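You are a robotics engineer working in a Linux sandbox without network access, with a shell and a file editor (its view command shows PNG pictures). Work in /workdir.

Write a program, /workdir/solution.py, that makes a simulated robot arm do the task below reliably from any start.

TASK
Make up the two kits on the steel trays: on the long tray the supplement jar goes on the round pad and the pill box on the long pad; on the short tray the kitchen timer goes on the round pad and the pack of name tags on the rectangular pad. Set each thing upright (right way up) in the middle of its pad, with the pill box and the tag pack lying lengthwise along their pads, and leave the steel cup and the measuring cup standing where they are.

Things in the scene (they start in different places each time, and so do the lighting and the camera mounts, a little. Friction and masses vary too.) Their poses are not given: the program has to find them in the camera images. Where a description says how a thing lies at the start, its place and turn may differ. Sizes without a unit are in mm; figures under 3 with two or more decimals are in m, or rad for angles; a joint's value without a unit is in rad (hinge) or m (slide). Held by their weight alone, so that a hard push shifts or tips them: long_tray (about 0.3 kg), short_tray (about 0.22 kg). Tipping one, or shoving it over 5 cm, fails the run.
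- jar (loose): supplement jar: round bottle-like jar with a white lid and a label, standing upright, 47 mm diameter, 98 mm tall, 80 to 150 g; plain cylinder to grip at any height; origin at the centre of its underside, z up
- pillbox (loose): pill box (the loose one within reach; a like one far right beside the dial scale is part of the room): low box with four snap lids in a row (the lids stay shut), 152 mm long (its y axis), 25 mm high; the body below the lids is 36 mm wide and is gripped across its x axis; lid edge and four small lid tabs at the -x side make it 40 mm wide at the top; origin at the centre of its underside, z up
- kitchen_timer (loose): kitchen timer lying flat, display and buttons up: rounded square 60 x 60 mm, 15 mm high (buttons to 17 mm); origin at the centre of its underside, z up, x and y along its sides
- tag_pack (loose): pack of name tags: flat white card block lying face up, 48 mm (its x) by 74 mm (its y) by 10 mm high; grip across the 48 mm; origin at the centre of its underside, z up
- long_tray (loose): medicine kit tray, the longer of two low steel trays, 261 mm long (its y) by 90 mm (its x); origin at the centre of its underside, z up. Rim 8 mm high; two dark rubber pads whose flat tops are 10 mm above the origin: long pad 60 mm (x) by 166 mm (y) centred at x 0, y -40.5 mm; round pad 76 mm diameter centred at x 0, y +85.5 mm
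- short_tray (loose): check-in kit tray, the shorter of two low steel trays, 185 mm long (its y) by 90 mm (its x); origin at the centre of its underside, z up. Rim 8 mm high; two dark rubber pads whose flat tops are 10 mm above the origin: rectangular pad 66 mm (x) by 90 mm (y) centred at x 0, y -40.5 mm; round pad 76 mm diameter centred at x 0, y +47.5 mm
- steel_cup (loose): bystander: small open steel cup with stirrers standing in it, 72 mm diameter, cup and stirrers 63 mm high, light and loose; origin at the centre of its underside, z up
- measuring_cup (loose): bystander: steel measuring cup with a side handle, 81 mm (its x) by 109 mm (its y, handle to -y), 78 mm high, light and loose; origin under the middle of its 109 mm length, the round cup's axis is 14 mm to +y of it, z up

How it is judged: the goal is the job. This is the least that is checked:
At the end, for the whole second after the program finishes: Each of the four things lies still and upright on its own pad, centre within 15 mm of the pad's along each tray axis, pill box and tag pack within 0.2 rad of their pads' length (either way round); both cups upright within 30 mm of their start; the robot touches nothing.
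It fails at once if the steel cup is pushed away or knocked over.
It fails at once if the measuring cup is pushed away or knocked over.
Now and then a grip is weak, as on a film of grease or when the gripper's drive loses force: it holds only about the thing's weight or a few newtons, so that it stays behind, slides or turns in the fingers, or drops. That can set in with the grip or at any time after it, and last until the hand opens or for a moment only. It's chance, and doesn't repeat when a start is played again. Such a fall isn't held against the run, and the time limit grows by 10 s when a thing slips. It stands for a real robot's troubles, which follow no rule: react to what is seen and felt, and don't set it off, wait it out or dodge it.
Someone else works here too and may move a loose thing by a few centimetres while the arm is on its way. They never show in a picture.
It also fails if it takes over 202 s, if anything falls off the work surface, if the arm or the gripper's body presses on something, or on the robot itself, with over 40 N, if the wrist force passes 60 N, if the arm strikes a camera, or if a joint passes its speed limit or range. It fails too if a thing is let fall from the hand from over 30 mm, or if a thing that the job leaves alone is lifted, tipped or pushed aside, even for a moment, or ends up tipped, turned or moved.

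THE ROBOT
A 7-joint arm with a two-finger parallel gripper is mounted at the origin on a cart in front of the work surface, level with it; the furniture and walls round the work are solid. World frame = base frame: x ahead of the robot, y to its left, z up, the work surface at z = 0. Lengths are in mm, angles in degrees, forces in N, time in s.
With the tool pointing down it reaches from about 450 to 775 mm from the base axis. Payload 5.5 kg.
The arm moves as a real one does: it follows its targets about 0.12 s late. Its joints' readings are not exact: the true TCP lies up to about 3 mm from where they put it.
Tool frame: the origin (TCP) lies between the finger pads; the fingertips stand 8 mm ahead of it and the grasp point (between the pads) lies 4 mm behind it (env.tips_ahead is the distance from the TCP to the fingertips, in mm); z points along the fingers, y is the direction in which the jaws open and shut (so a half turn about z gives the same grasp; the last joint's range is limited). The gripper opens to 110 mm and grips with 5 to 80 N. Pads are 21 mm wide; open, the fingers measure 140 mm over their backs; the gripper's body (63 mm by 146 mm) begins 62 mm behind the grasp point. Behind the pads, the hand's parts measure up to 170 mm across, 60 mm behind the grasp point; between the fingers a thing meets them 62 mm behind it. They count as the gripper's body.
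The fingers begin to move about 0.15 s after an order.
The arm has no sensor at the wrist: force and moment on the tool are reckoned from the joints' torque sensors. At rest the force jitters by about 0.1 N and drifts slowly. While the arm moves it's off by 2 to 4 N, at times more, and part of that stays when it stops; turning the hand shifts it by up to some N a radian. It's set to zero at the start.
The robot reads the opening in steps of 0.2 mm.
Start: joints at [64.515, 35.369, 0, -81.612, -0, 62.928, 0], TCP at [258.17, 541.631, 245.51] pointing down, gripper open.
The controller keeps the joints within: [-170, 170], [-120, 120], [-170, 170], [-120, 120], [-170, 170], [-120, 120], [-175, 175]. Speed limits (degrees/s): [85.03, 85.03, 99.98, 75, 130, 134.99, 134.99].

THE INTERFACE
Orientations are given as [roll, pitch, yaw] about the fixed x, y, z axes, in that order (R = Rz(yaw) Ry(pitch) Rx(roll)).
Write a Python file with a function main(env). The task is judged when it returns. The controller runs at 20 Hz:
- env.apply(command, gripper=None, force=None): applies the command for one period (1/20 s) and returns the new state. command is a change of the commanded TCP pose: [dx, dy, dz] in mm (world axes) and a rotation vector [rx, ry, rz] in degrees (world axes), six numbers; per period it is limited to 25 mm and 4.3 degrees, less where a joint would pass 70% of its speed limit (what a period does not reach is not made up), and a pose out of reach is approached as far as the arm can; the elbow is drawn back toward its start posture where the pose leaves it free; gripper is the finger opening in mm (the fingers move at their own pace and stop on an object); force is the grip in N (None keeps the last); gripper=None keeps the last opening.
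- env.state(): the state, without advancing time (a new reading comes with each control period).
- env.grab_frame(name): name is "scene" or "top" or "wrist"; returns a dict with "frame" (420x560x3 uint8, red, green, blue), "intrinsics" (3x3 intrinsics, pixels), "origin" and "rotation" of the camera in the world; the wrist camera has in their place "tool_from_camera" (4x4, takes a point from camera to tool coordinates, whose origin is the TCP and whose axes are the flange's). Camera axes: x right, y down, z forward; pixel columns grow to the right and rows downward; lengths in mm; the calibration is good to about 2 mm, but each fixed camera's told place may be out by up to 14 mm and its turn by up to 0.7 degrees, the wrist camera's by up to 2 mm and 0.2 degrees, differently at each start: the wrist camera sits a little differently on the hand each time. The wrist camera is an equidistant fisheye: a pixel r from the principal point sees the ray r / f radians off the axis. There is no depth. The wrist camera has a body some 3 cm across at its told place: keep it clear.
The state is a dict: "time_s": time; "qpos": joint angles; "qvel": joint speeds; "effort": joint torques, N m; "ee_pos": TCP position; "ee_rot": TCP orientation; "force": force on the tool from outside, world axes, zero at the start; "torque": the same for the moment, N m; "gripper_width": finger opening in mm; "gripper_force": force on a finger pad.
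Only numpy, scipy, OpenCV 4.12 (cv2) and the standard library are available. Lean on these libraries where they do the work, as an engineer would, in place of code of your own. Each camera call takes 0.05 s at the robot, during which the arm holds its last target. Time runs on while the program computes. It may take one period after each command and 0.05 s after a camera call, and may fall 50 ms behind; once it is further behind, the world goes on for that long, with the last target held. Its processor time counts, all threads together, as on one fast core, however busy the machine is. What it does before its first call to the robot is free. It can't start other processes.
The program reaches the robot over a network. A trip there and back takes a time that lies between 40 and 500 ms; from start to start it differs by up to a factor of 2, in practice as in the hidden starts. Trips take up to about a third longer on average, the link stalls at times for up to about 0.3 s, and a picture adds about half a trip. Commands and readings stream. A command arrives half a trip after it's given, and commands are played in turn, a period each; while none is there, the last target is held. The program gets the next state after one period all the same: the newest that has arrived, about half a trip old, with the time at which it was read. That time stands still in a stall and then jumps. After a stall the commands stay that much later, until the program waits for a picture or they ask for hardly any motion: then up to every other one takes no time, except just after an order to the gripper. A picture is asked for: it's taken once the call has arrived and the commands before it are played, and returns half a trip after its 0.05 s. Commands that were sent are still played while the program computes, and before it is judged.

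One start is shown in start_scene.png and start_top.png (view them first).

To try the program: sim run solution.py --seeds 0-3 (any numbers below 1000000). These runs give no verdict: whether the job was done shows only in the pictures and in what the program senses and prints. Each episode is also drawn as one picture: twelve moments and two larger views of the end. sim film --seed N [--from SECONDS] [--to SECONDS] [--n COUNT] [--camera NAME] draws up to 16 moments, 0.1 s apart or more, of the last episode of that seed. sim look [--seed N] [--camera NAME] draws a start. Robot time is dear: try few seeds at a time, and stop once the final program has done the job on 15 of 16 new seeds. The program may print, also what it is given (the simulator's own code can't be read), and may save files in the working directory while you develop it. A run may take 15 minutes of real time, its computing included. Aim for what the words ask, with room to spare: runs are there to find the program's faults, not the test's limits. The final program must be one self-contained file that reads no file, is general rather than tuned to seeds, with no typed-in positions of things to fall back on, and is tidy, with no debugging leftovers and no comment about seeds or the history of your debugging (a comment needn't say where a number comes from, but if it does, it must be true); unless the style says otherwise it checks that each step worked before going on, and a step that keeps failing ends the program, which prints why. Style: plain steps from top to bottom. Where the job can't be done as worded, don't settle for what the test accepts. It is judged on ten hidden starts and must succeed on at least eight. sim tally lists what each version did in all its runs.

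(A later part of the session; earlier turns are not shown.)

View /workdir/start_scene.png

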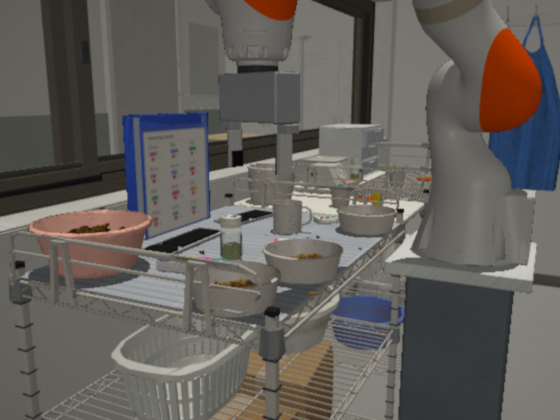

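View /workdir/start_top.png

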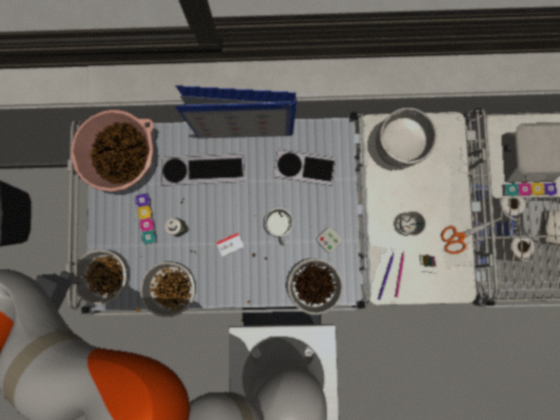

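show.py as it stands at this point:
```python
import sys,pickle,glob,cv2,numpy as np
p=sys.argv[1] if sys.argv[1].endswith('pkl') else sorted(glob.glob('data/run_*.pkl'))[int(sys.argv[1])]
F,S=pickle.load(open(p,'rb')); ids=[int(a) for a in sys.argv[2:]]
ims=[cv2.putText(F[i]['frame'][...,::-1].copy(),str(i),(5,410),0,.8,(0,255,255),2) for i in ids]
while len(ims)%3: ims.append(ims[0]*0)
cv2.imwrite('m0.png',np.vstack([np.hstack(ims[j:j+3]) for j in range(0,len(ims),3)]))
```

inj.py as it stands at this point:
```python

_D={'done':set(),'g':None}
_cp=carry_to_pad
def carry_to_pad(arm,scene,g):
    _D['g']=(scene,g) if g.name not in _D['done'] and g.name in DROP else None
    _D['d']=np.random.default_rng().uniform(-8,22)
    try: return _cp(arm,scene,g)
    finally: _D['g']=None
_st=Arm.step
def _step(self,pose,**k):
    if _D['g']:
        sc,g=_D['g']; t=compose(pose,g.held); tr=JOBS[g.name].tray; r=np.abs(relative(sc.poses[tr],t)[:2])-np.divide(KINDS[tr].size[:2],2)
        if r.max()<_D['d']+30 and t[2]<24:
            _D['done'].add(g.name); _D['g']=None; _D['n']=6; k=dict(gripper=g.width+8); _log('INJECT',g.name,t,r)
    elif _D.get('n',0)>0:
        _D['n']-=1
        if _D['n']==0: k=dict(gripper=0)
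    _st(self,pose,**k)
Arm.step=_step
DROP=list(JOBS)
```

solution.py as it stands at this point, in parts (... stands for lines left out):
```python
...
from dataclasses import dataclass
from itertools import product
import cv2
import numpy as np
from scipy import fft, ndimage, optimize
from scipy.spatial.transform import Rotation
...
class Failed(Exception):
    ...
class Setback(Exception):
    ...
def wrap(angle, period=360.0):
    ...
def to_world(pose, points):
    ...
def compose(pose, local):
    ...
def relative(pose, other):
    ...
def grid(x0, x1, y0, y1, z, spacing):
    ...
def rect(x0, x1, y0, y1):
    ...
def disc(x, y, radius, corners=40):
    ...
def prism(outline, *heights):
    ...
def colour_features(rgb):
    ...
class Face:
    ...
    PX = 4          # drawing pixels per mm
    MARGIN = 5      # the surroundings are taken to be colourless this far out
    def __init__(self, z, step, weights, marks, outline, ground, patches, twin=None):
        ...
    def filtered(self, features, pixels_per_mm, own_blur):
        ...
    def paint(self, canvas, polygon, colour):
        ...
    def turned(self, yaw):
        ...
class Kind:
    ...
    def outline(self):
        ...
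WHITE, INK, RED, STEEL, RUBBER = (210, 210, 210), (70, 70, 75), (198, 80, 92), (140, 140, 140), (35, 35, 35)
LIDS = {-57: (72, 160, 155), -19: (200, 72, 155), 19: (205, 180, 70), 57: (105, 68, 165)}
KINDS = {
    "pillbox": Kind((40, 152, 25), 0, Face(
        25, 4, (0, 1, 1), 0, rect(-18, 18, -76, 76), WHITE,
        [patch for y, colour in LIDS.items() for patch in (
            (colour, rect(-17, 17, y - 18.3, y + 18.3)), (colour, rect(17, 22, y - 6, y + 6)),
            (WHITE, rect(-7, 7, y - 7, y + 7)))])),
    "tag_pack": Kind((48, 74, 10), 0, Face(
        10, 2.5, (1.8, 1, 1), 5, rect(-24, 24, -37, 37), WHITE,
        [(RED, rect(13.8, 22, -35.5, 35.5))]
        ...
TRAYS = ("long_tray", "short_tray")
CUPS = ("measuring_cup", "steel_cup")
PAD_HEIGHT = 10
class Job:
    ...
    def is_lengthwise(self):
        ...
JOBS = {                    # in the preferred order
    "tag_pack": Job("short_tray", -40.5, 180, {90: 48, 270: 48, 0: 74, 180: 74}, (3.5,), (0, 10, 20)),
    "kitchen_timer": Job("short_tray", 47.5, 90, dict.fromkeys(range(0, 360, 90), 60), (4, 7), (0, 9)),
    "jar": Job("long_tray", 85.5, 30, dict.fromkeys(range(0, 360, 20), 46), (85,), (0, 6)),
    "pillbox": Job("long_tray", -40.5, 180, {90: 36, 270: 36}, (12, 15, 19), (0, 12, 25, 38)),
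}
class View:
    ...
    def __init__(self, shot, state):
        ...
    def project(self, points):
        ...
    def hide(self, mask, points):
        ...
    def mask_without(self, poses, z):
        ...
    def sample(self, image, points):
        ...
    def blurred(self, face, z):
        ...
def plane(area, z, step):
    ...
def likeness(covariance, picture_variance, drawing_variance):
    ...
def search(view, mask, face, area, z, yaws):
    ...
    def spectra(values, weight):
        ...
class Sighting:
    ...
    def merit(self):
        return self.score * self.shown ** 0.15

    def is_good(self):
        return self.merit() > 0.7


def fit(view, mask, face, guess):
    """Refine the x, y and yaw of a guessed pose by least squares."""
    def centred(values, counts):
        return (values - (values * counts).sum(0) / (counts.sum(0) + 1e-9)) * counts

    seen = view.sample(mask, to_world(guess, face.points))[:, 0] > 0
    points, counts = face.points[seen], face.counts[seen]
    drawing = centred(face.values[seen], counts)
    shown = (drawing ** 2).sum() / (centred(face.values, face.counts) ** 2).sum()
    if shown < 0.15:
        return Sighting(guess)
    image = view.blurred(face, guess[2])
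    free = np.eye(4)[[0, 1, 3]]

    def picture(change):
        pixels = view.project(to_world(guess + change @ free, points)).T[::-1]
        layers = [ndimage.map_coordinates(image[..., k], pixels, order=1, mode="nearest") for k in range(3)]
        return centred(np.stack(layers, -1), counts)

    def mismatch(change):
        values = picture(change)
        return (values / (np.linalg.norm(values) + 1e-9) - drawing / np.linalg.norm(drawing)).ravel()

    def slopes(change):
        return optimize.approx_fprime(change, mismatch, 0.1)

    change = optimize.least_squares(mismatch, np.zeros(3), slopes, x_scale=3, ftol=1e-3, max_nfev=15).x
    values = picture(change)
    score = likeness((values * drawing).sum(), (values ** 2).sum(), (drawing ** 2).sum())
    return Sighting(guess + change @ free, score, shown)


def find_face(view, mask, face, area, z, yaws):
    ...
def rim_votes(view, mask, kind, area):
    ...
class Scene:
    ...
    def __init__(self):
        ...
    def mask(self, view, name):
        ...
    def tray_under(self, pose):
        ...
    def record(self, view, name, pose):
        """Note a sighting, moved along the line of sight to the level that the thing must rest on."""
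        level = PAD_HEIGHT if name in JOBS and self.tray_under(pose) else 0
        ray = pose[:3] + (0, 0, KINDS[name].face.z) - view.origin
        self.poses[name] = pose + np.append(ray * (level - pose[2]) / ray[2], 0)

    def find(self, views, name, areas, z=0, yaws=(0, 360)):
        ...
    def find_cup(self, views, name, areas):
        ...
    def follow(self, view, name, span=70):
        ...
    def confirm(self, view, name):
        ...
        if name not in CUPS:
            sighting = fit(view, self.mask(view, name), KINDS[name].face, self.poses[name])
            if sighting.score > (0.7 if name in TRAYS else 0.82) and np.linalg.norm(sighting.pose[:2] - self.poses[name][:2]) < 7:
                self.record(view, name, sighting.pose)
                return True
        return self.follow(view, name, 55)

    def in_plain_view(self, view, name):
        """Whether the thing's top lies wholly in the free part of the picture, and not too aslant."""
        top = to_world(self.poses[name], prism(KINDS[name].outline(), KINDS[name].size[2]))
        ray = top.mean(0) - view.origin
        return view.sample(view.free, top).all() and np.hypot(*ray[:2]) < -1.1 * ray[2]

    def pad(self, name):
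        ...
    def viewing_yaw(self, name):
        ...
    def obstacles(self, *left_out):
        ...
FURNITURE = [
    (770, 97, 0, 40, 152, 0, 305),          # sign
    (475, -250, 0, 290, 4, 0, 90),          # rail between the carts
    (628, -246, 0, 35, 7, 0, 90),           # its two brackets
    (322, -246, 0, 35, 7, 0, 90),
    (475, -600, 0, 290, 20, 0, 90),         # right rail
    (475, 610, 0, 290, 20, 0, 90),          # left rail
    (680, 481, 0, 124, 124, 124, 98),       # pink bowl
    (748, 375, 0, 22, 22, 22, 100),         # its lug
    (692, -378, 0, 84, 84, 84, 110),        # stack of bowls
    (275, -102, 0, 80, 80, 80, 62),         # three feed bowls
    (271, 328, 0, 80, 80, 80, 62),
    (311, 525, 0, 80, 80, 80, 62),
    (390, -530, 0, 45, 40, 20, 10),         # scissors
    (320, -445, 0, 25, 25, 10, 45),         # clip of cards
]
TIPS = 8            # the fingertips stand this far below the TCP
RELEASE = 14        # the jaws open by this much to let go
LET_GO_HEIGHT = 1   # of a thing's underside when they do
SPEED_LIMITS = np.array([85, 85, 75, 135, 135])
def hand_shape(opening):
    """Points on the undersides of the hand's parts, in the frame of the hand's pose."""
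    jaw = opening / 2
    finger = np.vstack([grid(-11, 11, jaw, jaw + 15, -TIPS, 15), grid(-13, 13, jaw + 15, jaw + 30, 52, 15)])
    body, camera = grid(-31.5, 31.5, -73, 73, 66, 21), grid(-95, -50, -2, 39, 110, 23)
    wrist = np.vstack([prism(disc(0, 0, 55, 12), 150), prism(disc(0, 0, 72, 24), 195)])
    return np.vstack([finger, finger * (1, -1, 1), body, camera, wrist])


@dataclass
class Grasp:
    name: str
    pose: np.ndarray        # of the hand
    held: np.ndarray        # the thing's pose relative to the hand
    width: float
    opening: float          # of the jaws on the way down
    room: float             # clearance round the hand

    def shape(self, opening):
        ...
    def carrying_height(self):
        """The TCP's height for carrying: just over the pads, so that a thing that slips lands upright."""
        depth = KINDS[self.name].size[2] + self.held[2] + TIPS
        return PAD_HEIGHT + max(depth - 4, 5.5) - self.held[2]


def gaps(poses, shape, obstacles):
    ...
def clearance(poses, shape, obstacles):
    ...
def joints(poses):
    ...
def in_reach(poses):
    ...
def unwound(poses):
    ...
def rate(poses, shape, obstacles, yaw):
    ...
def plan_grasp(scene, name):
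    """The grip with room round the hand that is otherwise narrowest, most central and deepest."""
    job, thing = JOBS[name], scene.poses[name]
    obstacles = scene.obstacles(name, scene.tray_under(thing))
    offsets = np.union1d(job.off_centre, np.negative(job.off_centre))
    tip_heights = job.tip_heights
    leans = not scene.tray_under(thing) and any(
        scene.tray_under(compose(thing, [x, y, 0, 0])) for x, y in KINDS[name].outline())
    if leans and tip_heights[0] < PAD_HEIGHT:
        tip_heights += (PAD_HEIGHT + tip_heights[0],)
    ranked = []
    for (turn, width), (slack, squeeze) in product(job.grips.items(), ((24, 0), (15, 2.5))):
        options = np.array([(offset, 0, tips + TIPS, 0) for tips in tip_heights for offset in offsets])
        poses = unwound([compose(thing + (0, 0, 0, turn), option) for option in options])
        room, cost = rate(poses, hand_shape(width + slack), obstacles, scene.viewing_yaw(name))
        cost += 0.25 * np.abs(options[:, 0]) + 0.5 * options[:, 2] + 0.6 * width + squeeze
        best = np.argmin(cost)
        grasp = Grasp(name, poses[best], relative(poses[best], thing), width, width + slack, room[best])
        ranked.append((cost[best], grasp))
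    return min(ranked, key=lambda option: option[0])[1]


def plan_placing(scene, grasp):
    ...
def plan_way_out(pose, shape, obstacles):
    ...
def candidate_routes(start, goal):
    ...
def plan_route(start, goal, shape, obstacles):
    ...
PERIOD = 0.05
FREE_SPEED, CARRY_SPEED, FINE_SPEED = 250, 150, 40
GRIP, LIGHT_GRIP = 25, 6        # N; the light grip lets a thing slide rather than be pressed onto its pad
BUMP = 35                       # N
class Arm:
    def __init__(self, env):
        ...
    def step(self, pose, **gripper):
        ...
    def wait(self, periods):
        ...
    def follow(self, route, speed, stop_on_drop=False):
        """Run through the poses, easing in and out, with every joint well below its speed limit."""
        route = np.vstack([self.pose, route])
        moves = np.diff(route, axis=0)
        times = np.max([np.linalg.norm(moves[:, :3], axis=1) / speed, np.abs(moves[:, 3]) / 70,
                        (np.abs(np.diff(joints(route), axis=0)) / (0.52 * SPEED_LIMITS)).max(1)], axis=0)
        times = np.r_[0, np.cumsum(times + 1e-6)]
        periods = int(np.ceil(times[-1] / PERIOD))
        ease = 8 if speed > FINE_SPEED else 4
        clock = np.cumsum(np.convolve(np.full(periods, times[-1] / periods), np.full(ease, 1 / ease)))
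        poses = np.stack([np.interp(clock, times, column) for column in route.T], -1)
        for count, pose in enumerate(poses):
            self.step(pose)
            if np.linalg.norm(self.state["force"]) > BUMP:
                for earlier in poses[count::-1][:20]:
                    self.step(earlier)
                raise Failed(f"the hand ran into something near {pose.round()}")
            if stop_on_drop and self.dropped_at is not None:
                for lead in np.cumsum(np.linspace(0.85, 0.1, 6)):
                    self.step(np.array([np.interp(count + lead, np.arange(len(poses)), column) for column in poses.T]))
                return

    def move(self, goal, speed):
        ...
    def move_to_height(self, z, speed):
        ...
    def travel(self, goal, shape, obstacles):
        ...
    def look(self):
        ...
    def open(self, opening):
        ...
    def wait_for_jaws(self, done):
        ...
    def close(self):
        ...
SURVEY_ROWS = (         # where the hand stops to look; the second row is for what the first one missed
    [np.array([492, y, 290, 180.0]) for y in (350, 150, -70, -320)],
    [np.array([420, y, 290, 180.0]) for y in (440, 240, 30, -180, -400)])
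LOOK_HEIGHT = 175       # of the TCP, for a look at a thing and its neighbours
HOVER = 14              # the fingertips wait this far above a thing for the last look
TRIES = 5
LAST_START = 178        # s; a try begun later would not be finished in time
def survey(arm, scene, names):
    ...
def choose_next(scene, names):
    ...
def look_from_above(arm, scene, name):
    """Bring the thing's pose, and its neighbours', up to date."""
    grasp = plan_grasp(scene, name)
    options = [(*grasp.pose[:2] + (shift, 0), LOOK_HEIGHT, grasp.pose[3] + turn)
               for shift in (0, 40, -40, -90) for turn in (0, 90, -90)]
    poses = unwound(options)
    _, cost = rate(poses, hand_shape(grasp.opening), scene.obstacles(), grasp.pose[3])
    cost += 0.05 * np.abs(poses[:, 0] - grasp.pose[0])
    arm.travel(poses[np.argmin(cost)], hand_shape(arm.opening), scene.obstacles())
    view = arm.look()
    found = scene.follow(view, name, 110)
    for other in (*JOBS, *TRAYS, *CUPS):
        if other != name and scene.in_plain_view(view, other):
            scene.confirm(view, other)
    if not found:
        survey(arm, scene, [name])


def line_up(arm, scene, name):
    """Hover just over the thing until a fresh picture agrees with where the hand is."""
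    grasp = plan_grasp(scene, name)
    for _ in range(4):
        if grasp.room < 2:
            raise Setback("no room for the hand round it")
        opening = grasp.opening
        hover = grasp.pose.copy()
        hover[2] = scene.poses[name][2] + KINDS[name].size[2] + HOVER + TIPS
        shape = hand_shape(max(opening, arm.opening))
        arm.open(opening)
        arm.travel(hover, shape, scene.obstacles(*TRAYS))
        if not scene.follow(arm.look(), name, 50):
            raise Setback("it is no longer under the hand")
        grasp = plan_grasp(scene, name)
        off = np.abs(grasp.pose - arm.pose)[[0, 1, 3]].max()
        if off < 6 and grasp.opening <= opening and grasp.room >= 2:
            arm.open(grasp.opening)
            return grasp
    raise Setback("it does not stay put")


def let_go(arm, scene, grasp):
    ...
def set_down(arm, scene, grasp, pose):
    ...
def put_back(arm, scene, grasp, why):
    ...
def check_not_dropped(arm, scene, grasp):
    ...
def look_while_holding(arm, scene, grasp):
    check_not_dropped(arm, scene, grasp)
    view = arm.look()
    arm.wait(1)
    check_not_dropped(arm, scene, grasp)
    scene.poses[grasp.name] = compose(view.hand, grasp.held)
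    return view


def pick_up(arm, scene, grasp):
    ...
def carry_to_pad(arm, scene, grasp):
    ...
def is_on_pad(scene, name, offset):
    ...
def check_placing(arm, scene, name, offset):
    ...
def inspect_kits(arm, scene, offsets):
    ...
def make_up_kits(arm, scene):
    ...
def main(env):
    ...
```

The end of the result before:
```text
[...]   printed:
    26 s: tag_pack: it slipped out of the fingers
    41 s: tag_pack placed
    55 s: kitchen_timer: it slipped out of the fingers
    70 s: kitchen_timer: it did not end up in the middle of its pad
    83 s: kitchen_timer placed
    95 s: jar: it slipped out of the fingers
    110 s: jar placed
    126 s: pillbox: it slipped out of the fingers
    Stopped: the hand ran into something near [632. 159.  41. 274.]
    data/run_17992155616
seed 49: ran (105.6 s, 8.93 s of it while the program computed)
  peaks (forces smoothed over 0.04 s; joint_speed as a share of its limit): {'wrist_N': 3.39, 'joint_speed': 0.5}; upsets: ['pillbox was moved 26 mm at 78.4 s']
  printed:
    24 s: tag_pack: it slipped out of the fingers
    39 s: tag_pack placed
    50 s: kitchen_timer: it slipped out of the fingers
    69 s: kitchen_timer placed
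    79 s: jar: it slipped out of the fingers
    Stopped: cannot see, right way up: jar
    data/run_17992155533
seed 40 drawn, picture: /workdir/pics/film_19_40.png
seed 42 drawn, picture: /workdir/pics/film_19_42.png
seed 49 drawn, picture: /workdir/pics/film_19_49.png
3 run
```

```bash
cd /workdir; for r in 17992155627 17992155616 17992155533; do echo; grep -v "plan_route.*climb 0" data/run_$r.txt | cut -c1-420 | tail -n +2 | awk '/INJECT/{c=12} c-->0' ; tail -4 data/run_$r.txt| cut -c1-200; done
```

View /workdir/pics/film_19_49.png

```text

  25.3 INJECT tag_pack [542.4 209.8  15.5 339.1] [ 49.5 -82.3]
  30.2 find_face (['tag_pack'], array([549.2, 207.9,   0. , 340.4]), 0.92, 1.0, 'v', 8)
  32.9 find_face (['tag_pack'], array([550.3, 207.1,   0. , 340.4]), 0.96, 1.0, 'v', 9)
  33.0 line_up tag_pack [550.3 207.1  11.5 340.4] held [  0.    0.  -11.5   0. ] open 98 room 14
  36.6 INHAND tag_pack [ 0.  -0.7  0.   0. ] 0.94 0.98 73.8 25 v 10
  36.6 plan_placing [635.  180.5  22.5 355.8] room 23 [0. 7.]
  38.9 INHAND tag_pack [-0.  0.  0. -0.] 0.94 0.98 73.8 25 v 11
  38.9 CONFIRM short_tray True [ 1.9 -2.6  0.  -0.6] 0.92 0.58 v 11
  38.9 plan_placing [636.  173.8  22.5 355.3] room 22 [0. 3.]
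  43.3 find_face (['tag_pack'], array([636.2, 172.9,  11. , 355.6]), 0.94, 1.0, 'v', 12)
  43.3 CONFIRM short_tray True [1.3 0.7 0.  0.6] 0.95 0.71 v 12
  48.9 find_face (['kitchen_timer'], array([440. ,  -5.2,   0. , 348.3]), 0.91, 1.0, 'v', 13)
  58.0 INJECT kitchen_timer [643.9 258.4  23.8  -4.1] [-45. -45.]
  59.5 INHAND kitchen_timer [-0.9 -3.8  0.   1.4] 0.85 1.0 58.8 24 v 16
  59.5 CONFIRM short_tray True [-0.6  1.6  0.   0.1] 0.9 0.23 v 16
  59.5 plan_placing [640.7 260.2  23.   86. ] room 17 [0. 0.]
  63.9 find_face (['kitchen_timer'], array([644.2, 261.6,  11. , 357.3]), 0.92, 1.0, 'v', 17)
  63.9 CONFIRM short_tray True [ 1.1  1.4  0.  -0.2] 0.89 0.25 v 17
  66.8 find_face (['jar'], array([434. , 109.8,   0. ,   0.2]), 0.87, 1.0, 'v', 18)
  68.8 find_face (['jar'], array([433.7, 109.7,   0. ,   0.5]), 0.9, 1.0, 'v', 19)
  68.8 line_up jar [433.7 109.7  93.   80.5] held [  0.   0. -93. -80.] open 70 room 100
  72.8 INHAND jar [ 1.6 -0.3  0.  -0.3] 0.91 0.99 45.3 25 v 20
  72.8 plan_placing [615.   28.1 104.   90. ] room 42 [0. 0.]
  73.7 INJECT jar [532.7  65.8  19.    5.3] [ 44.4 -23.1]
  78.1 find_face (['jar'], array([549.6,  61.2,   0. , 365.7]), 0.88, 1.0, 'v', 22)
  80.0 find_face (['jar'], array([549.4,  60.9,   0. ,   6. ]), 0.9, 1.0, 'v', 23)
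  80.0 line_up jar [549.4  60.9  93.   86. ] held [  0.   0. -93. -80.] open 70 room 70
  83.8 INHAND jar [ 1.6 -0.4  0.  -0.3] 0.91 0.99 45.3 25 v 24
  83.8 plan_placing [615.   28.2 104.   90. ] room 42 [0. 0.]
  85.8 INHAND jar [ 0. -0.  0.  0.] 0.91 0.98 45.3 25 v 25
  85.9 CONFIRM long_tray True [ 0.9  0.3  0.  -0.1] 0.95 0.58 v 25
  85.9 plan_placing [616.2  28.3 104.   90. ] room 41 [0. 0.]
  90.0 find_face (['jar'], array([616.8,  28.2,  11. ,   9.5]), 0.87, 1.0, 'v', 26)
  90.0 CONFIRM long_tray True [0.2 0.6 0.  0. ] 0.95 0.68 v 26
  95.2 find_face (['pillbox'], array([481.6, 352.3,   0. , 248.4]), 0.95, 1.0, 'v', 27)
 104.9 INJECT pillbox [528.8 -55.2  19.  199.7] [  27.6 -117.2]
 109.3 find_face (['pillbox'], array([582.1, -79.4,   0. , 174. ]), 0.93, 0.95, 'v', 31)
 111.4 find_face (['pillbox'], array([583.7, -76. ,  10. , 173.5]), 0.89, 0.92, 'v', 32)
 111.5 line_up pillbox [583.7 -76.   30.  263.5] held [  0.   0. -20. -90.] open 60 room 18
 115.0 INHAND pillbox [ 1.6 -0.2  0.  -0.7] 0.9 0.75 36.5 24 v 33
 115.0 plan_placing [596.7 -95.7  31.  260.2] room 26 [0. 0.]
 116.8 INHAND pillbox [ 0.1  0.   0.  -0.1] 0.89 0.73 36.5 24 v 34
 116.8 find_face (['long_tray'], array([645.7, -67.9,   0. , 354.1]), 0.84, 0.44, 'v', 34)
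 116.8 CONFIRM long_tray True [44.8 -4.5  0.   4.7] 0.57 0.22 v 34
 116.8 plan_placing [ 643.2 -108.6   31.   264.9] room 31 [0. 0.]
 118.8 INHAND pillbox [-1.2 -0.6  0.  -1.5] 0.88 0.74 35.3 25 v 35
 118.9 find_face (['long_tray'], array([667.9, -71.6,   0. , 369.6]), 0.85, 0.41, 'v', 35)
 120.9 INHAND pillbox [-1.2 -0.6  0.  -1.6] 0.88 0.74 35.3 25 v 36
 121.1 find_face (['long_tray'], array([691.4, -69.3,   0. , 383.6]), 0.8, 0.42, 'v', 36)
 121.1 CONFIRM long_tray True [23.6 -1.6  0.  14. ] 0.79 0.31 v 36
 121.1 plan_placing [ 702.1 -117.    31.   114.3] room 2 [-7.8 -7.8]

  23.8 INJECT tag_pack [521.4 -85.8  15.5 374.4] [ 40.1 -54. ]
  28.4 find_face (['tag_pack'], array([528.5, -84.8,   0. ,  13.3]), 0.91, 1.0, 'v', 8)
  28.5 CONFIRM short_tray True [-1.  -0.1  0.  -0.3] 0.93 1.0 v 8
  31.5 find_face (['tag_pack'], array([527.4, -84.3,   0. ,  13.2]), 0.94, 1.0, 'v', 9)
  31.5 line_up tag_pack [527.4 -84.3  11.5 193.2] held [   0.     0.   -11.5 -180. ] open 98 room 16
  35.1 INHAND tag_pack [-0.2  0.8  0.   0.2] 0.94 0.98 73.8 25 v 10
  35.1 plan_placing [605.4 -79.5  22.5 185.8] room 33 [0. 0.]
  37.0 INHAND tag_pack [ 0.   0.   0.  -0.1] 0.94 0.98 73.8 25 v 11
  37.0 CONFIRM short_tray True [-0.2  0.3  0.   0.2] 0.9 0.55 v 11
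  37.0 plan_placing [605.3 -79.2  22.5 186. ] room 33 [0. 0.]
  41.6 find_face (['tag_pack'], array([606.3, -78.4,  11. ,   6.1]), 0.91, 1.0, 'v', 12)
  41.6 CONFIRM short_tray True [1.  0.3 0.  0.1] 0.93 0.71 v 12
  53.2 INJECT kitchen_timer [572.7  75.8  19.    6.2] [-28.6  23.6]
  57.6 find_face (['kitchen_timer'], array([583.6,  72.4,   0. ,  45.5]), 0.94, 0.77, 'v', 17)
  57.7 CONFIRM short_tray True [ 0.6 -0.3  0.  -1.2] 0.9 0.67 v 17
  59.9 find_face (['kitchen_timer'], array([579.7,  72.1,   0. ,  44.5]), 0.9, 1.0, 'v', 18)
  59.9 line_up kitchen_timer [579.7  72.1  22.  134.5] held [  0.   0. -22. -90.] open 84 room 4
  63.7 INHAND kitchen_timer [3.  0.7 0.  0.4] 0.9 1.0 60.3 25 v 19
  63.7 plan_placing [595.2   8.3  33.   94.6] room 22 [0. 0.]
  65.8 INHAND kitchen_timer [-0. -0.  0.  0.] 0.91 1.0 60.3 25 v 20
  65.8 CONFIRM short_tray True [-0.4 -1.   0.  -0.1] 0.75 0.24 v 20
  65.8 plan_placing [594.9   7.3  33.   94.5] room 21 [0. 0.]
  69.9 find_face (['kitchen_timer'], array([598. ,   1. ,  11. , 363.2]), 0.9, 1.0, 'v', 21)
  69.9 CONFIRM short_tray True [0.3 0.8 0.  0. ] 0.82 0.25 v 21
  92.8 INJECT jar [548.6 169.7  19.   -8.3] [  36.9 -105.4]
  97.9 find_face (['jar'], array([554. , 183.2,   0. , 341.5]), 0.83, 1.0, 'v', 31)
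  99.7 find_face (['jar'], array([554. , 183.8,   0. , 341.6]), 0.85, 1.0, 'v', 32)
  99.8 line_up jar [554.  183.8  93.  101.6] held [   0.    0.  -93. -120.] open 70 room 70
 103.5 INHAND jar [0.8 0.9 0.  0.2] 0.87 0.98 45.3 25 v 33
 103.5 plan_placing [620.9 285.7 104.   90. ] room 36 [0. 0.]
 105.9 INHAND jar [ 0.  -0.   0.  -0.1] 0.87 0.98 45.3 25 v 34
 105.9 CONFIRM long_tray True [0.3 1.3 0.  0.5] 0.92 0.57 v 34
 105.9 plan_placing [620.4 286.9 104.   90. ] room 37 [0. 0.]
 110.1 find_face (['jar'], array([620.7, 286.2,  11. , 329.9]), 0.85, 1.0, 'v', 35)
 110.1 CONFIRM long_tray True [ 0.1  0.1  0.  -0.2] 0.91 0.67 v 35
 115.5 find_face (['pillbox'], array([445.7, 409.8,   0. , 270.1]), 0.93, 1.0, 'v', 36)
 124.4 INJECT pillbox [560.9 161.8  19.  199.5] [ 25.8 -95.6]
 121.8 INHAND pillbox [-0.4 -2.4  0.   0.1] 0.93 0.73 35.6 25 v 38
 121.8 plan_placing [631.7 159.4  31.  274.4] room 23 [0. 0.]
 122.0 plan_route [631.7 159.4  39.  274.4] climb 0
 124.4 INJECT pillbox [560.9 161.8  19.  199.5] [ 25.8 -95.6]

  22.7 INJECT tag_pack [537.6 -32.6  15.5 379.2] [ 39.1 -55.9]
  26.6 find_face (['tag_pack'], array([543. , -36.6,   0. ,  18.7]), 0.93, 1.0, 'v', 7)
  29.4 find_face (['tag_pack'], array([541.9, -38.3,   0. ,  18.6]), 0.94, 1.0, 'v', 8)
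  29.5 line_up tag_pack [541.9 -38.3  11.5 198.6] held [   0.     0.   -11.5 -180. ] open 98 room 16
  32.9 INHAND tag_pack [-0.  -0.7  0.   0.2] 0.94 0.98 73.8 25 v 9
  32.9 plan_placing [634.7 -91.5  22.5 190.8] room 17 [0. 0.]
  35.0 INHAND tag_pack [ 0.   0.   0.  -0.1] 0.94 0.98 73.8 25 v 10
  35.0 CONFIRM short_tray True [ 0.1 -1.1  0.   0.6] 0.9 0.54 v 10
  35.0 plan_placing [635.4 -92.5  22.5 191.4] room 17 [0. 0.]
  39.0 find_face (['tag_pack'], array([636.4, -93.1,  11. ,  11.5]), 0.93, 1.0, 'v', 11)
  39.0 CONFIRM short_tray True [-0.1  1.5  0.   0.1] 0.86 0.71 v 11
  41.5 find_face (['kitchen_timer'], array([ 424.9, -139.3,    0. ,  317.2]), 0.89, 1.0, 'v', 12)
  48.3 INJECT kitchen_timer [532.3 -72.5  19.  299.6] [ 50.4 -90.7]
  53.1 find_face (['kitchen_timer'], array([538.1, -63. ,   0. , 299.2]), 0.87, 1.0, 'v', 15)
  53.2 CONFIRM short_tray True [-0.3  3.9  0.   1.2] 0.8 0.28 v 15
  55.4 find_face (['kitchen_timer'], array([537.8, -62.8,   0. , 299. ]), 0.92, 1.0, 'v', 16)
  55.4 line_up kitchen_timer [537.8 -62.8  12.   29. ] held [  0.   0. -12. -90.] open 84 room 15
  59.1 INHAND kitchen_timer [ 0.7  0.   0.  -0.1] 0.92 1.0 60.3 25 v 17
  59.1 plan_placing [614.9  -3.7  23.  101.5] room 26 [0. 0.]
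  61.7 INHAND kitchen_timer [0. 0. 0. 0.] 0.93 1.0 60.3 25 v 18
  61.7 find_face (['short_tray'], None, 0.0, 0.0, 'v', 18)
  61.7 CONFIRM short_tray False [0. 0. 0. 0.] 0.58 0.27 v 18
  63.5 INHAND kitchen_timer [ 0.  0.  0. -0.] 0.92 1.0 60.3 25 v 19
  63.5 find_face (['short_tray'], array([624.7, -51.5,   0. ,  11.1]), 0.81, 0.41, 'v', 19)
  77.7 INJECT jar [546.5 238.5  19.  251.5] [  25.  -105.6]
  81.8 find_face (['jar'], array([585.2, 277.1,   0. , 279.6]), 0.49, 0.98, 'v', 25)
  91.6 find_face (['jar'], array([682.4, 461.6,   0. , 309.6]), 0.52, 0.96, 'v', 29)
  91.8 find_face (['jar'], array([600. ,  40.2,   0. , 274.4]), 0.68, 0.48, 'v', 29)
  92.1 find_face (['jar'], array([ 612.6, -117.7,    0. ,  355.8]), 0.63, 0.58, 'v', 29)
  92.4 find_face (['jar'], array([ 639.9, -165.3,    0. ,  101.6]), 0.69, 0.48, 'v', 29)
 103.1 find_face (['jar'], array([ 611.9, -561.6,    0. ,  200.8]), 0.5, 0.96, 'v', 34)
 103.3 find_face (['jar'], array([576.1, -51.6,   0. ,   3.1]), 0.74, 0.37, 'v', 34)
 103.5 find_face (['jar'], array([596.7, -96.7,   0. , 354.5]), 0.66, 0.59, 'v', 34)
 103.8 find_face (['jar'], array([617.9, 302. ,   0. ,  25.6]), 0.69, 0.58, 'v', 34)
 104.1 find_face (['jar'], array([570. , 309.6,   0. , 309.6]), 0.57, 1.0, 'v', 34)
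 103.3 find_face (['jar'], array([576.1, -51.6,   0. ,   3.1]), 0.74, 0.37, 'v', 34)
 103.5 find_face (['jar'], array([596.7, -96.7,   0. , 354.5]), 0.66, 0.59, 'v', 34)
 103.8 find_face (['jar'], array([617.9, 302. ,   0. ,  25.6]), 0.69, 0.58, 'v', 34)
 104.1 find_face (['jar'], array([570. , 309.6,   0. , 309.6]), 0.57, 1.0, 'v', 34)
```

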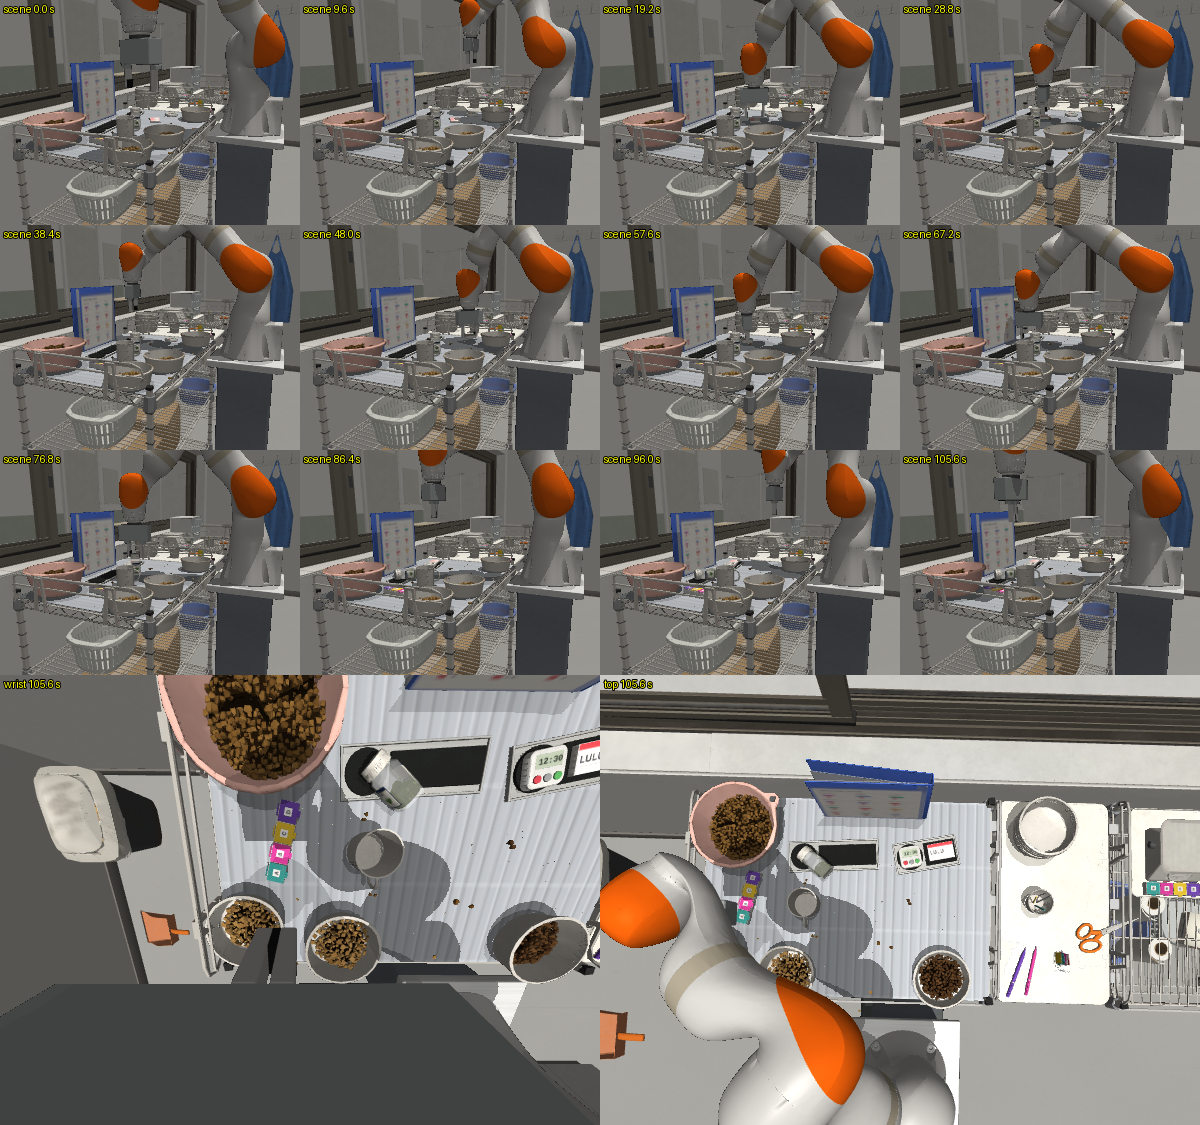

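```bash
cd /workdir; python3 show.py data/run_17992155627.pkl 30 31 32 33 34 35; cp m0.png m1.png; sim film --seed 42 --from 124 --to 127.5 --n 12 --camera wrist; python3 - <<'E'
import pickle,numpy as np
np.set_printoptions(precision=1,suppress=True)
F,S=pickle.load(open('data/run_17992155616.pkl','rb'))
for s in S[-60::2]: print(round(s['time_s'],2),s['ee_pos'],s['force'],round(s['gripper_width'],1),round(s['gripper_force'],1))
E
cat > t7.py <<'E'
import re,pickle,glob,numpy as np
src=open('solution.py').read().replace("np.eye(4)[[0, 1, 3]]","np.eye(4)").replace("np.zeros(3), slopes","np.zeros(4), slopes"); exec(src)
R={}
for t in sorted(glob.glob('data/run_*.txt')):
    F,S=pickle.load(open(t[:-3]+'pkl','rb')); L=open(t).read().split('\n')
    for a,b in zip(L,L[1:]):
        m=re.search(r"find_face \(\['(\w+)'\], array\((\[.*?\])\).*'v', (\d+)",a)
        if m and 'line_up' in b:
            f=F[int(m[3])]; v=View(f,f['state']); g=np.array(eval(m[2])); s=fit(v,v.free,KINDS[m[1]].face,g); R.setdefault(m[1],[]).append(f"{s.pose[2]:.1f}"+(f"({g[2]:.0f})" if g[2] else ''))
for k in R: print(k,*R[k])
E
python3 t7.py
```

View /workdir/m1.png

```text
picture: /workdir/pics/part_0_42.png
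122.63 [446.4 408.5  39. ] [-1.7  0.1 -0.8] 35.6 25.0
122.72 [447.3 406.7  39. ] [-1.5  1.2 -0.8] 35.6 25.0
122.83 [450.  401.8  39. ] [-1.9  1.3 -1.1] 35.6 25.0
122.92 [454.2 394.3  39. ] [-1.9  0.8 -0.4] 35.6 25.0
123.03 [461. 382.  39.] [-1.5  0.1  0.2] 35.6 25.0
123.12 [468.1 369.3  39. ] [-0.1  0.  -1.4] 35.6 25.0
123.24 [476.4 354.1  39. ] [-2.   0.3  0.9] 35.6 25.0
123.33 [481.7 343.   39. ] [-0.5 -0.2 -0.5] 35.6 25.0
123.42 [486.5 329.   39. ] [-0.9 -0.1 -1. ] 35.6 25.0
123.49 [488.5 319.7  39. ] [-0.8 -1.  -1.3] 35.6 25.0
123.59 [489.7 307.7  39. ] [ 0.2  2.1 -0.2] 35.6 25.0
123.72 [490.  288.6  39. ] [-1.1  1.3 -1. ] 35.6 25.0
123.81 [490.1 276.3  39. ] [-1.4  0.6 -0.8] 35.6 25.0
123.91 [490.1 261.5  39. ] [-1.3  0.8 -1.1] 35.6 25.0
123.99 [490.1 249.1  39. ] [-0.2  0.6 -0.7] 35.6 25.0
124.12 [490.1 229.4  39. ] [-0.6  0.8 -1. ] 35.6 25.0
124.22 [490.1 215.8  39. ] [-0.4  1.7 -0.7] 35.6 25.0
124.31 [490.1 202.2  39. ] [-0.7  0.6 -1.3] 35.6 25.0
124.42 [490.5 184.9  39. ] [-0.4 -1.5 -1.4] 35.6 25.0
124.53 [495.  170.3  39. ] [-1.2 -0.8 -1.5] 35.6 25.0
124.63 [505.  162.4  39. ] [-1.8 -2.7 -0.8] 35.6 25.0
124.68 [511.6 160.7  39. ] [-1.  -1.2 -1.9] 35.6 25.0
124.78 [525.9 159.6  39. ] [ 0.4 -0.4 -0.1] 35.6 25.0
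124.83 [533.2 159.5  39. ] [ 0.3 -1.5  0.2] 35.6 25.0
124.92 [545.6 159.4  39. ] [-0.2  0.4 -0.1] 35.6 25.0
125.12 [576.5 159.4  39. ] [ 0.1 -0.2 -0.1] 43.1 0.0
125.22 [590.1 159.4  39. ] [-3.5  0.7  2.8] 43.8 1.7
125.29 [600.9 159.4  39.2] [-3.1 -1.2 10.7] 44.0 5.4
125.38 [612.8 159.4  39.4] [-4.5 -0.9 14.9] 29.8 7.5
126.33 [631.3 159.9  40. ] [-15.7   2.2  37.8] 9.7 34.7
pillbox -0.4 1.8 -0.5 2.0 0.6 -2.2 1.3 0.8 1.0 -1.2 1.7(10)
tag_pack 0.8 2.3 0.1 0.2 0.5 2.7 1.3 0.2 2.1 2.4 1.7 1.6 1.4 1.4 0.0 0.4
kitchen_timer -0.1 2.0 -1.0 -0.9 1.4 1.3 -0.1 -1.0 0.7 0.7 1.1 0.6 0.2 5.7 10.8(10) -2.1
jar -0.7 1.3 -0.9 -1.9 1.5 1.1 -0.8 1.0 1.3 0.8 0.1 0.7 -1.2 -0.8
```

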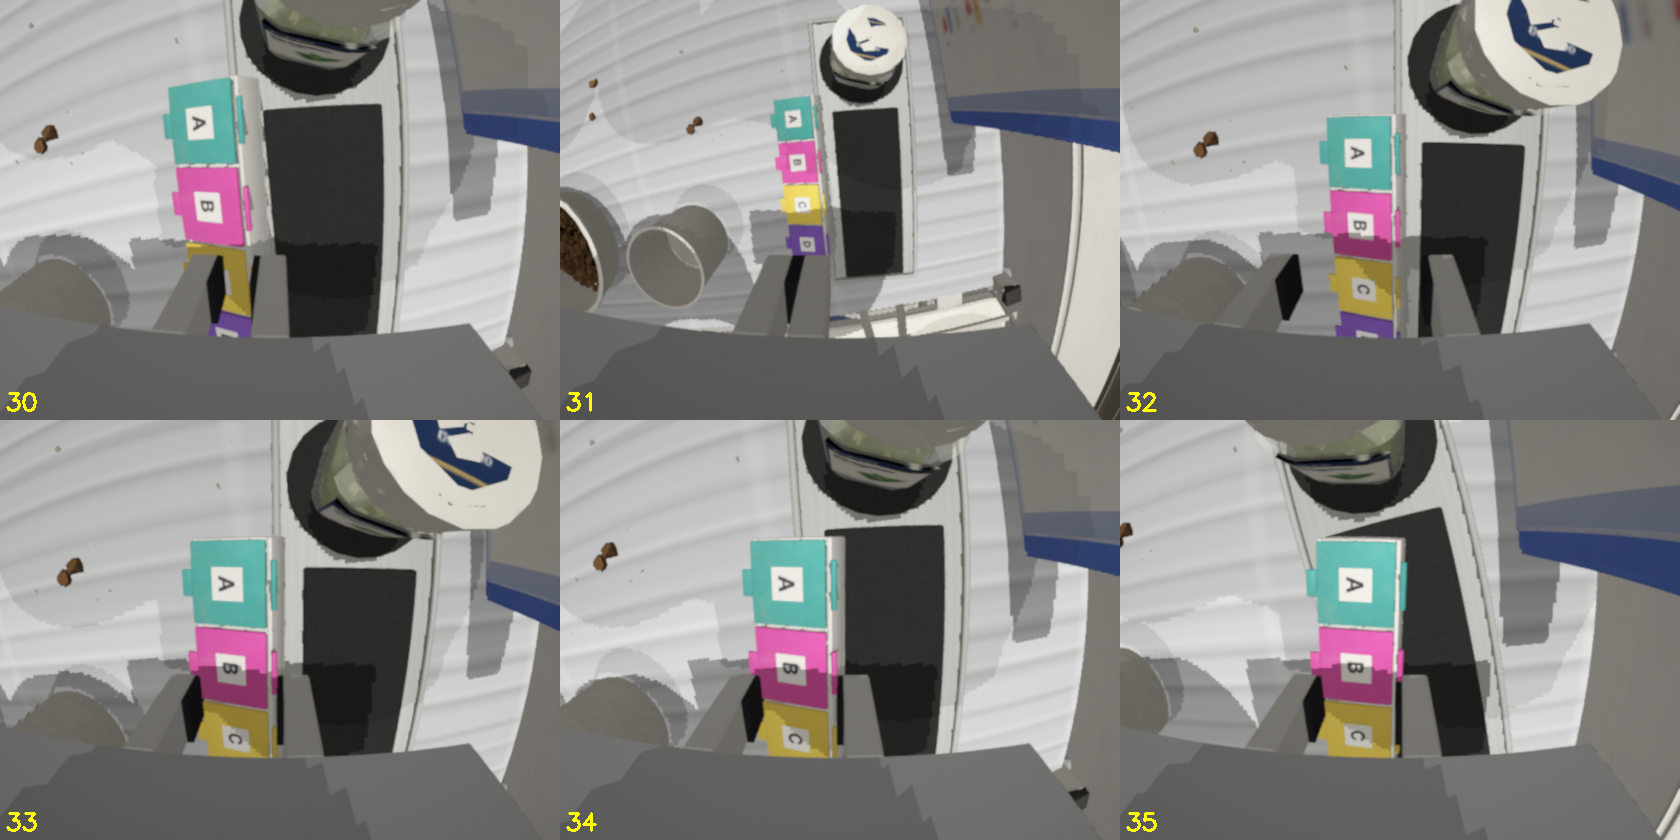

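```bash
cd /workdir; python3 - <<'E'
s=open('solution.py').read()
def R(a,b):
    global s
    assert s.count(a)==1,(s.count(a),a); s=s.replace(a,b)
R('''def fit(view, mask, face, guess):
    """Refine the x, y and yaw of a guessed pose by least squares."""''','''def fit(view, mask, face, guess, with_height=False):
    """Refine a guessed pose by least squares; `with_height`, the face's apparent size gives z too."""''')
R("free = np.eye(4)[[0, 1, 3]]","free = np.eye(4)[[0, 1, 2, 3] if with_height else [0, 1, 3]]")
R("np.zeros(3), slopes","np.zeros(len(free)), slopes")
R('''    def in_plain_view(self, view, name):
        """Whether the thing's top lies wholly in the free part of the picture, and not too aslant."""''','''    def gauge_height(self, view, name):
        """A dropped thing may lean on a tray's edge: believe its apparent size if that clearly says so."""
        pose = self.poses[name]
        sighting = fit(view, self.mask(view, name), KINDS[name].face, pose, with_height=True)
        if sighting.is_good() and abs(max(sighting.pose[2], 0) - pose[2]) > 0.028 * (view.origin[2] - pose[2]):
            self.poses[name] = np.maximum(sighting.pose, (-np.inf, -np.inf, 0, -np.inf))

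    def in_plain_view(self, view, name):
        """Whether the thing's top (half of it, for a tray) is in the free part of the picture and not too aslant."""''')
R("        return view.sample(view.free, top).all() and np.hypot(*ray[:2]) < -1.1 * ray[2]","        shown = view.sample(view.free, top).mean()\n        return shown >= (0.5 if name in TRAYS else 1) and np.hypot(*ray[:2]) < -1.1 * ray[2]")
R("    obstacles = scene.obstacles(name, scene.tray_under(thing))\n","    obstacles = scene.obstacles(name, scene.tray_under(thing) if thing[2] >= PAD_HEIGHT else None)\n")
i=s.index("    tip_heights = job.tip_heights\n"); j=s.index("    ranked = []\n    for (turn")
s=s[:i]+'''    lean = thing[2] if thing[2] < PAD_HEIGHT else 0
    tip_heights = {*job.tip_heights, max(job.tip_heights[0], PAD_HEIGHT + 3.5 - lean)} if lean else job.tip_heights
'''+s[j:]
R("width, width + slack, room[best])","width, width + slack, room[best], lean)")
R("    room: float             # clearance round the hand\n","    room: float             # clearance round the hand\n    lean: float             # how far the thing's lowest edge is below its middle\n")
R("max(depth - 4, 5.5) - self.held[2]","max(depth - 4, 5.5) + self.lean - self.held[2]")
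R("        self.poses[name] = pose + np.append(ray * (level - pose[2]) / ray[2], 0)","        self.poses[name] = np.array([*(pose[:2] + ray[:2] * (level - pose[2]) / ray[2]), level, pose[3]])")
R('''    if not found:
        survey(arm, scene, [name])
''','''    if found:
        scene.gauge_height(view, name)
    else:
        survey(arm, scene, [name])
''')
R('''        if not scene.follow(arm.look(), name, 50):
            raise Setback("it is no longer under the hand")
''','''        view = arm.look()
        if not scene.follow(view, name, 50):
            raise Setback("it is no longer under the hand")
        scene.gauge_height(view, name)
''')
R('''            if np.linalg.norm(self.state["force"]) > BUMP:''','''            if np.linalg.norm(self.state["force"]) > BUMP and not rising:''')
R('''        for count, pose in enumerate(poses):''','''        rising = np.allclose(moves[:, [0, 1, 3]], 0) and moves[:, 2].sum() > 0
        for count, pose in enumerate(poses):''')
open('solution.py','w').write(s)
E
sed -i "s/^DROP=.*/DROP=['pillbox','kitchen_timer','tag_pack']/; s/uniform(-8,22)/uniform(-22,5)/" inj.py
cat solution.py wrap.py inj.py > dbg_drop.py; sim run dbg_drop.py --seeds 40,42,57
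```

```text
seed 40: ran (156.79 s, 11.82 s of it while the program computed)
  peaks (forces smoothed over 0.04 s; joint_speed as a share of its limit): {'wrist_N': 25.59, 'joint_speed': 0.5}
  printed:
    27 s: tag_pack: it slipped out of the fingers
    42 s: kitchen_timer: it slipped out of the fingers
    59 s: jar placed
    76 s: tag_pack: it does not stay put
    92 s: tag_pack: it does not stay put
    108 s: tag_pack: it does not stay put
    123 s: pillbox: it slipped out of the fingers
    128 s: kitchen_timer: no room for the hand round it
    Stopped: cannot see, right way up: pillbox
    data/run_17992158256
seed 42: stopped at 98.25 s: the force at the wrist passed 60 N (98.25 s, 7.71 s of it while the program computed)
  peaks (forces smoothed over 0.04 s; joint_speed as a share of its limit): {'wrist_N': 60.48, 'joint_speed': 0.49}
  printed:
    23 s: tag_pack: it slipped out of the fingers
    35 s: tag_pack: it slipped out of the fingers
    51 s: kitchen_timer: it slipped out of the fingers
    68 s: jar placed
    84 s: tag_pack placed
    data/run_17992157467
seed 57: ran (134.5 s, 9.26 s of it while the program computed)
  peaks (forces smoothed over 0.04 s; joint_speed as a share of its limit): {'wrist_N': 30.94, 'joint_speed': 0.51}
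  printed:
    39 s: tag_pack: it did not end up in the middle of its pad
    54 s: tag_pack placed
    69 s: kitchen_timer: it slipped out of the fingers
    88 s: jar placed
    106 s: pillbox: it slipped out of the fingers
    Stopped: cannot see, right way up: pillbox
    data/run_17992157702
seed 40 drawn, picture: /workdir/pics/film_22_40.png
seed 42 drawn, picture: /workdir/pics/film_22_42.png
seed 57 drawn, picture: /workdir/pics/film_22_57.png
3 run
```

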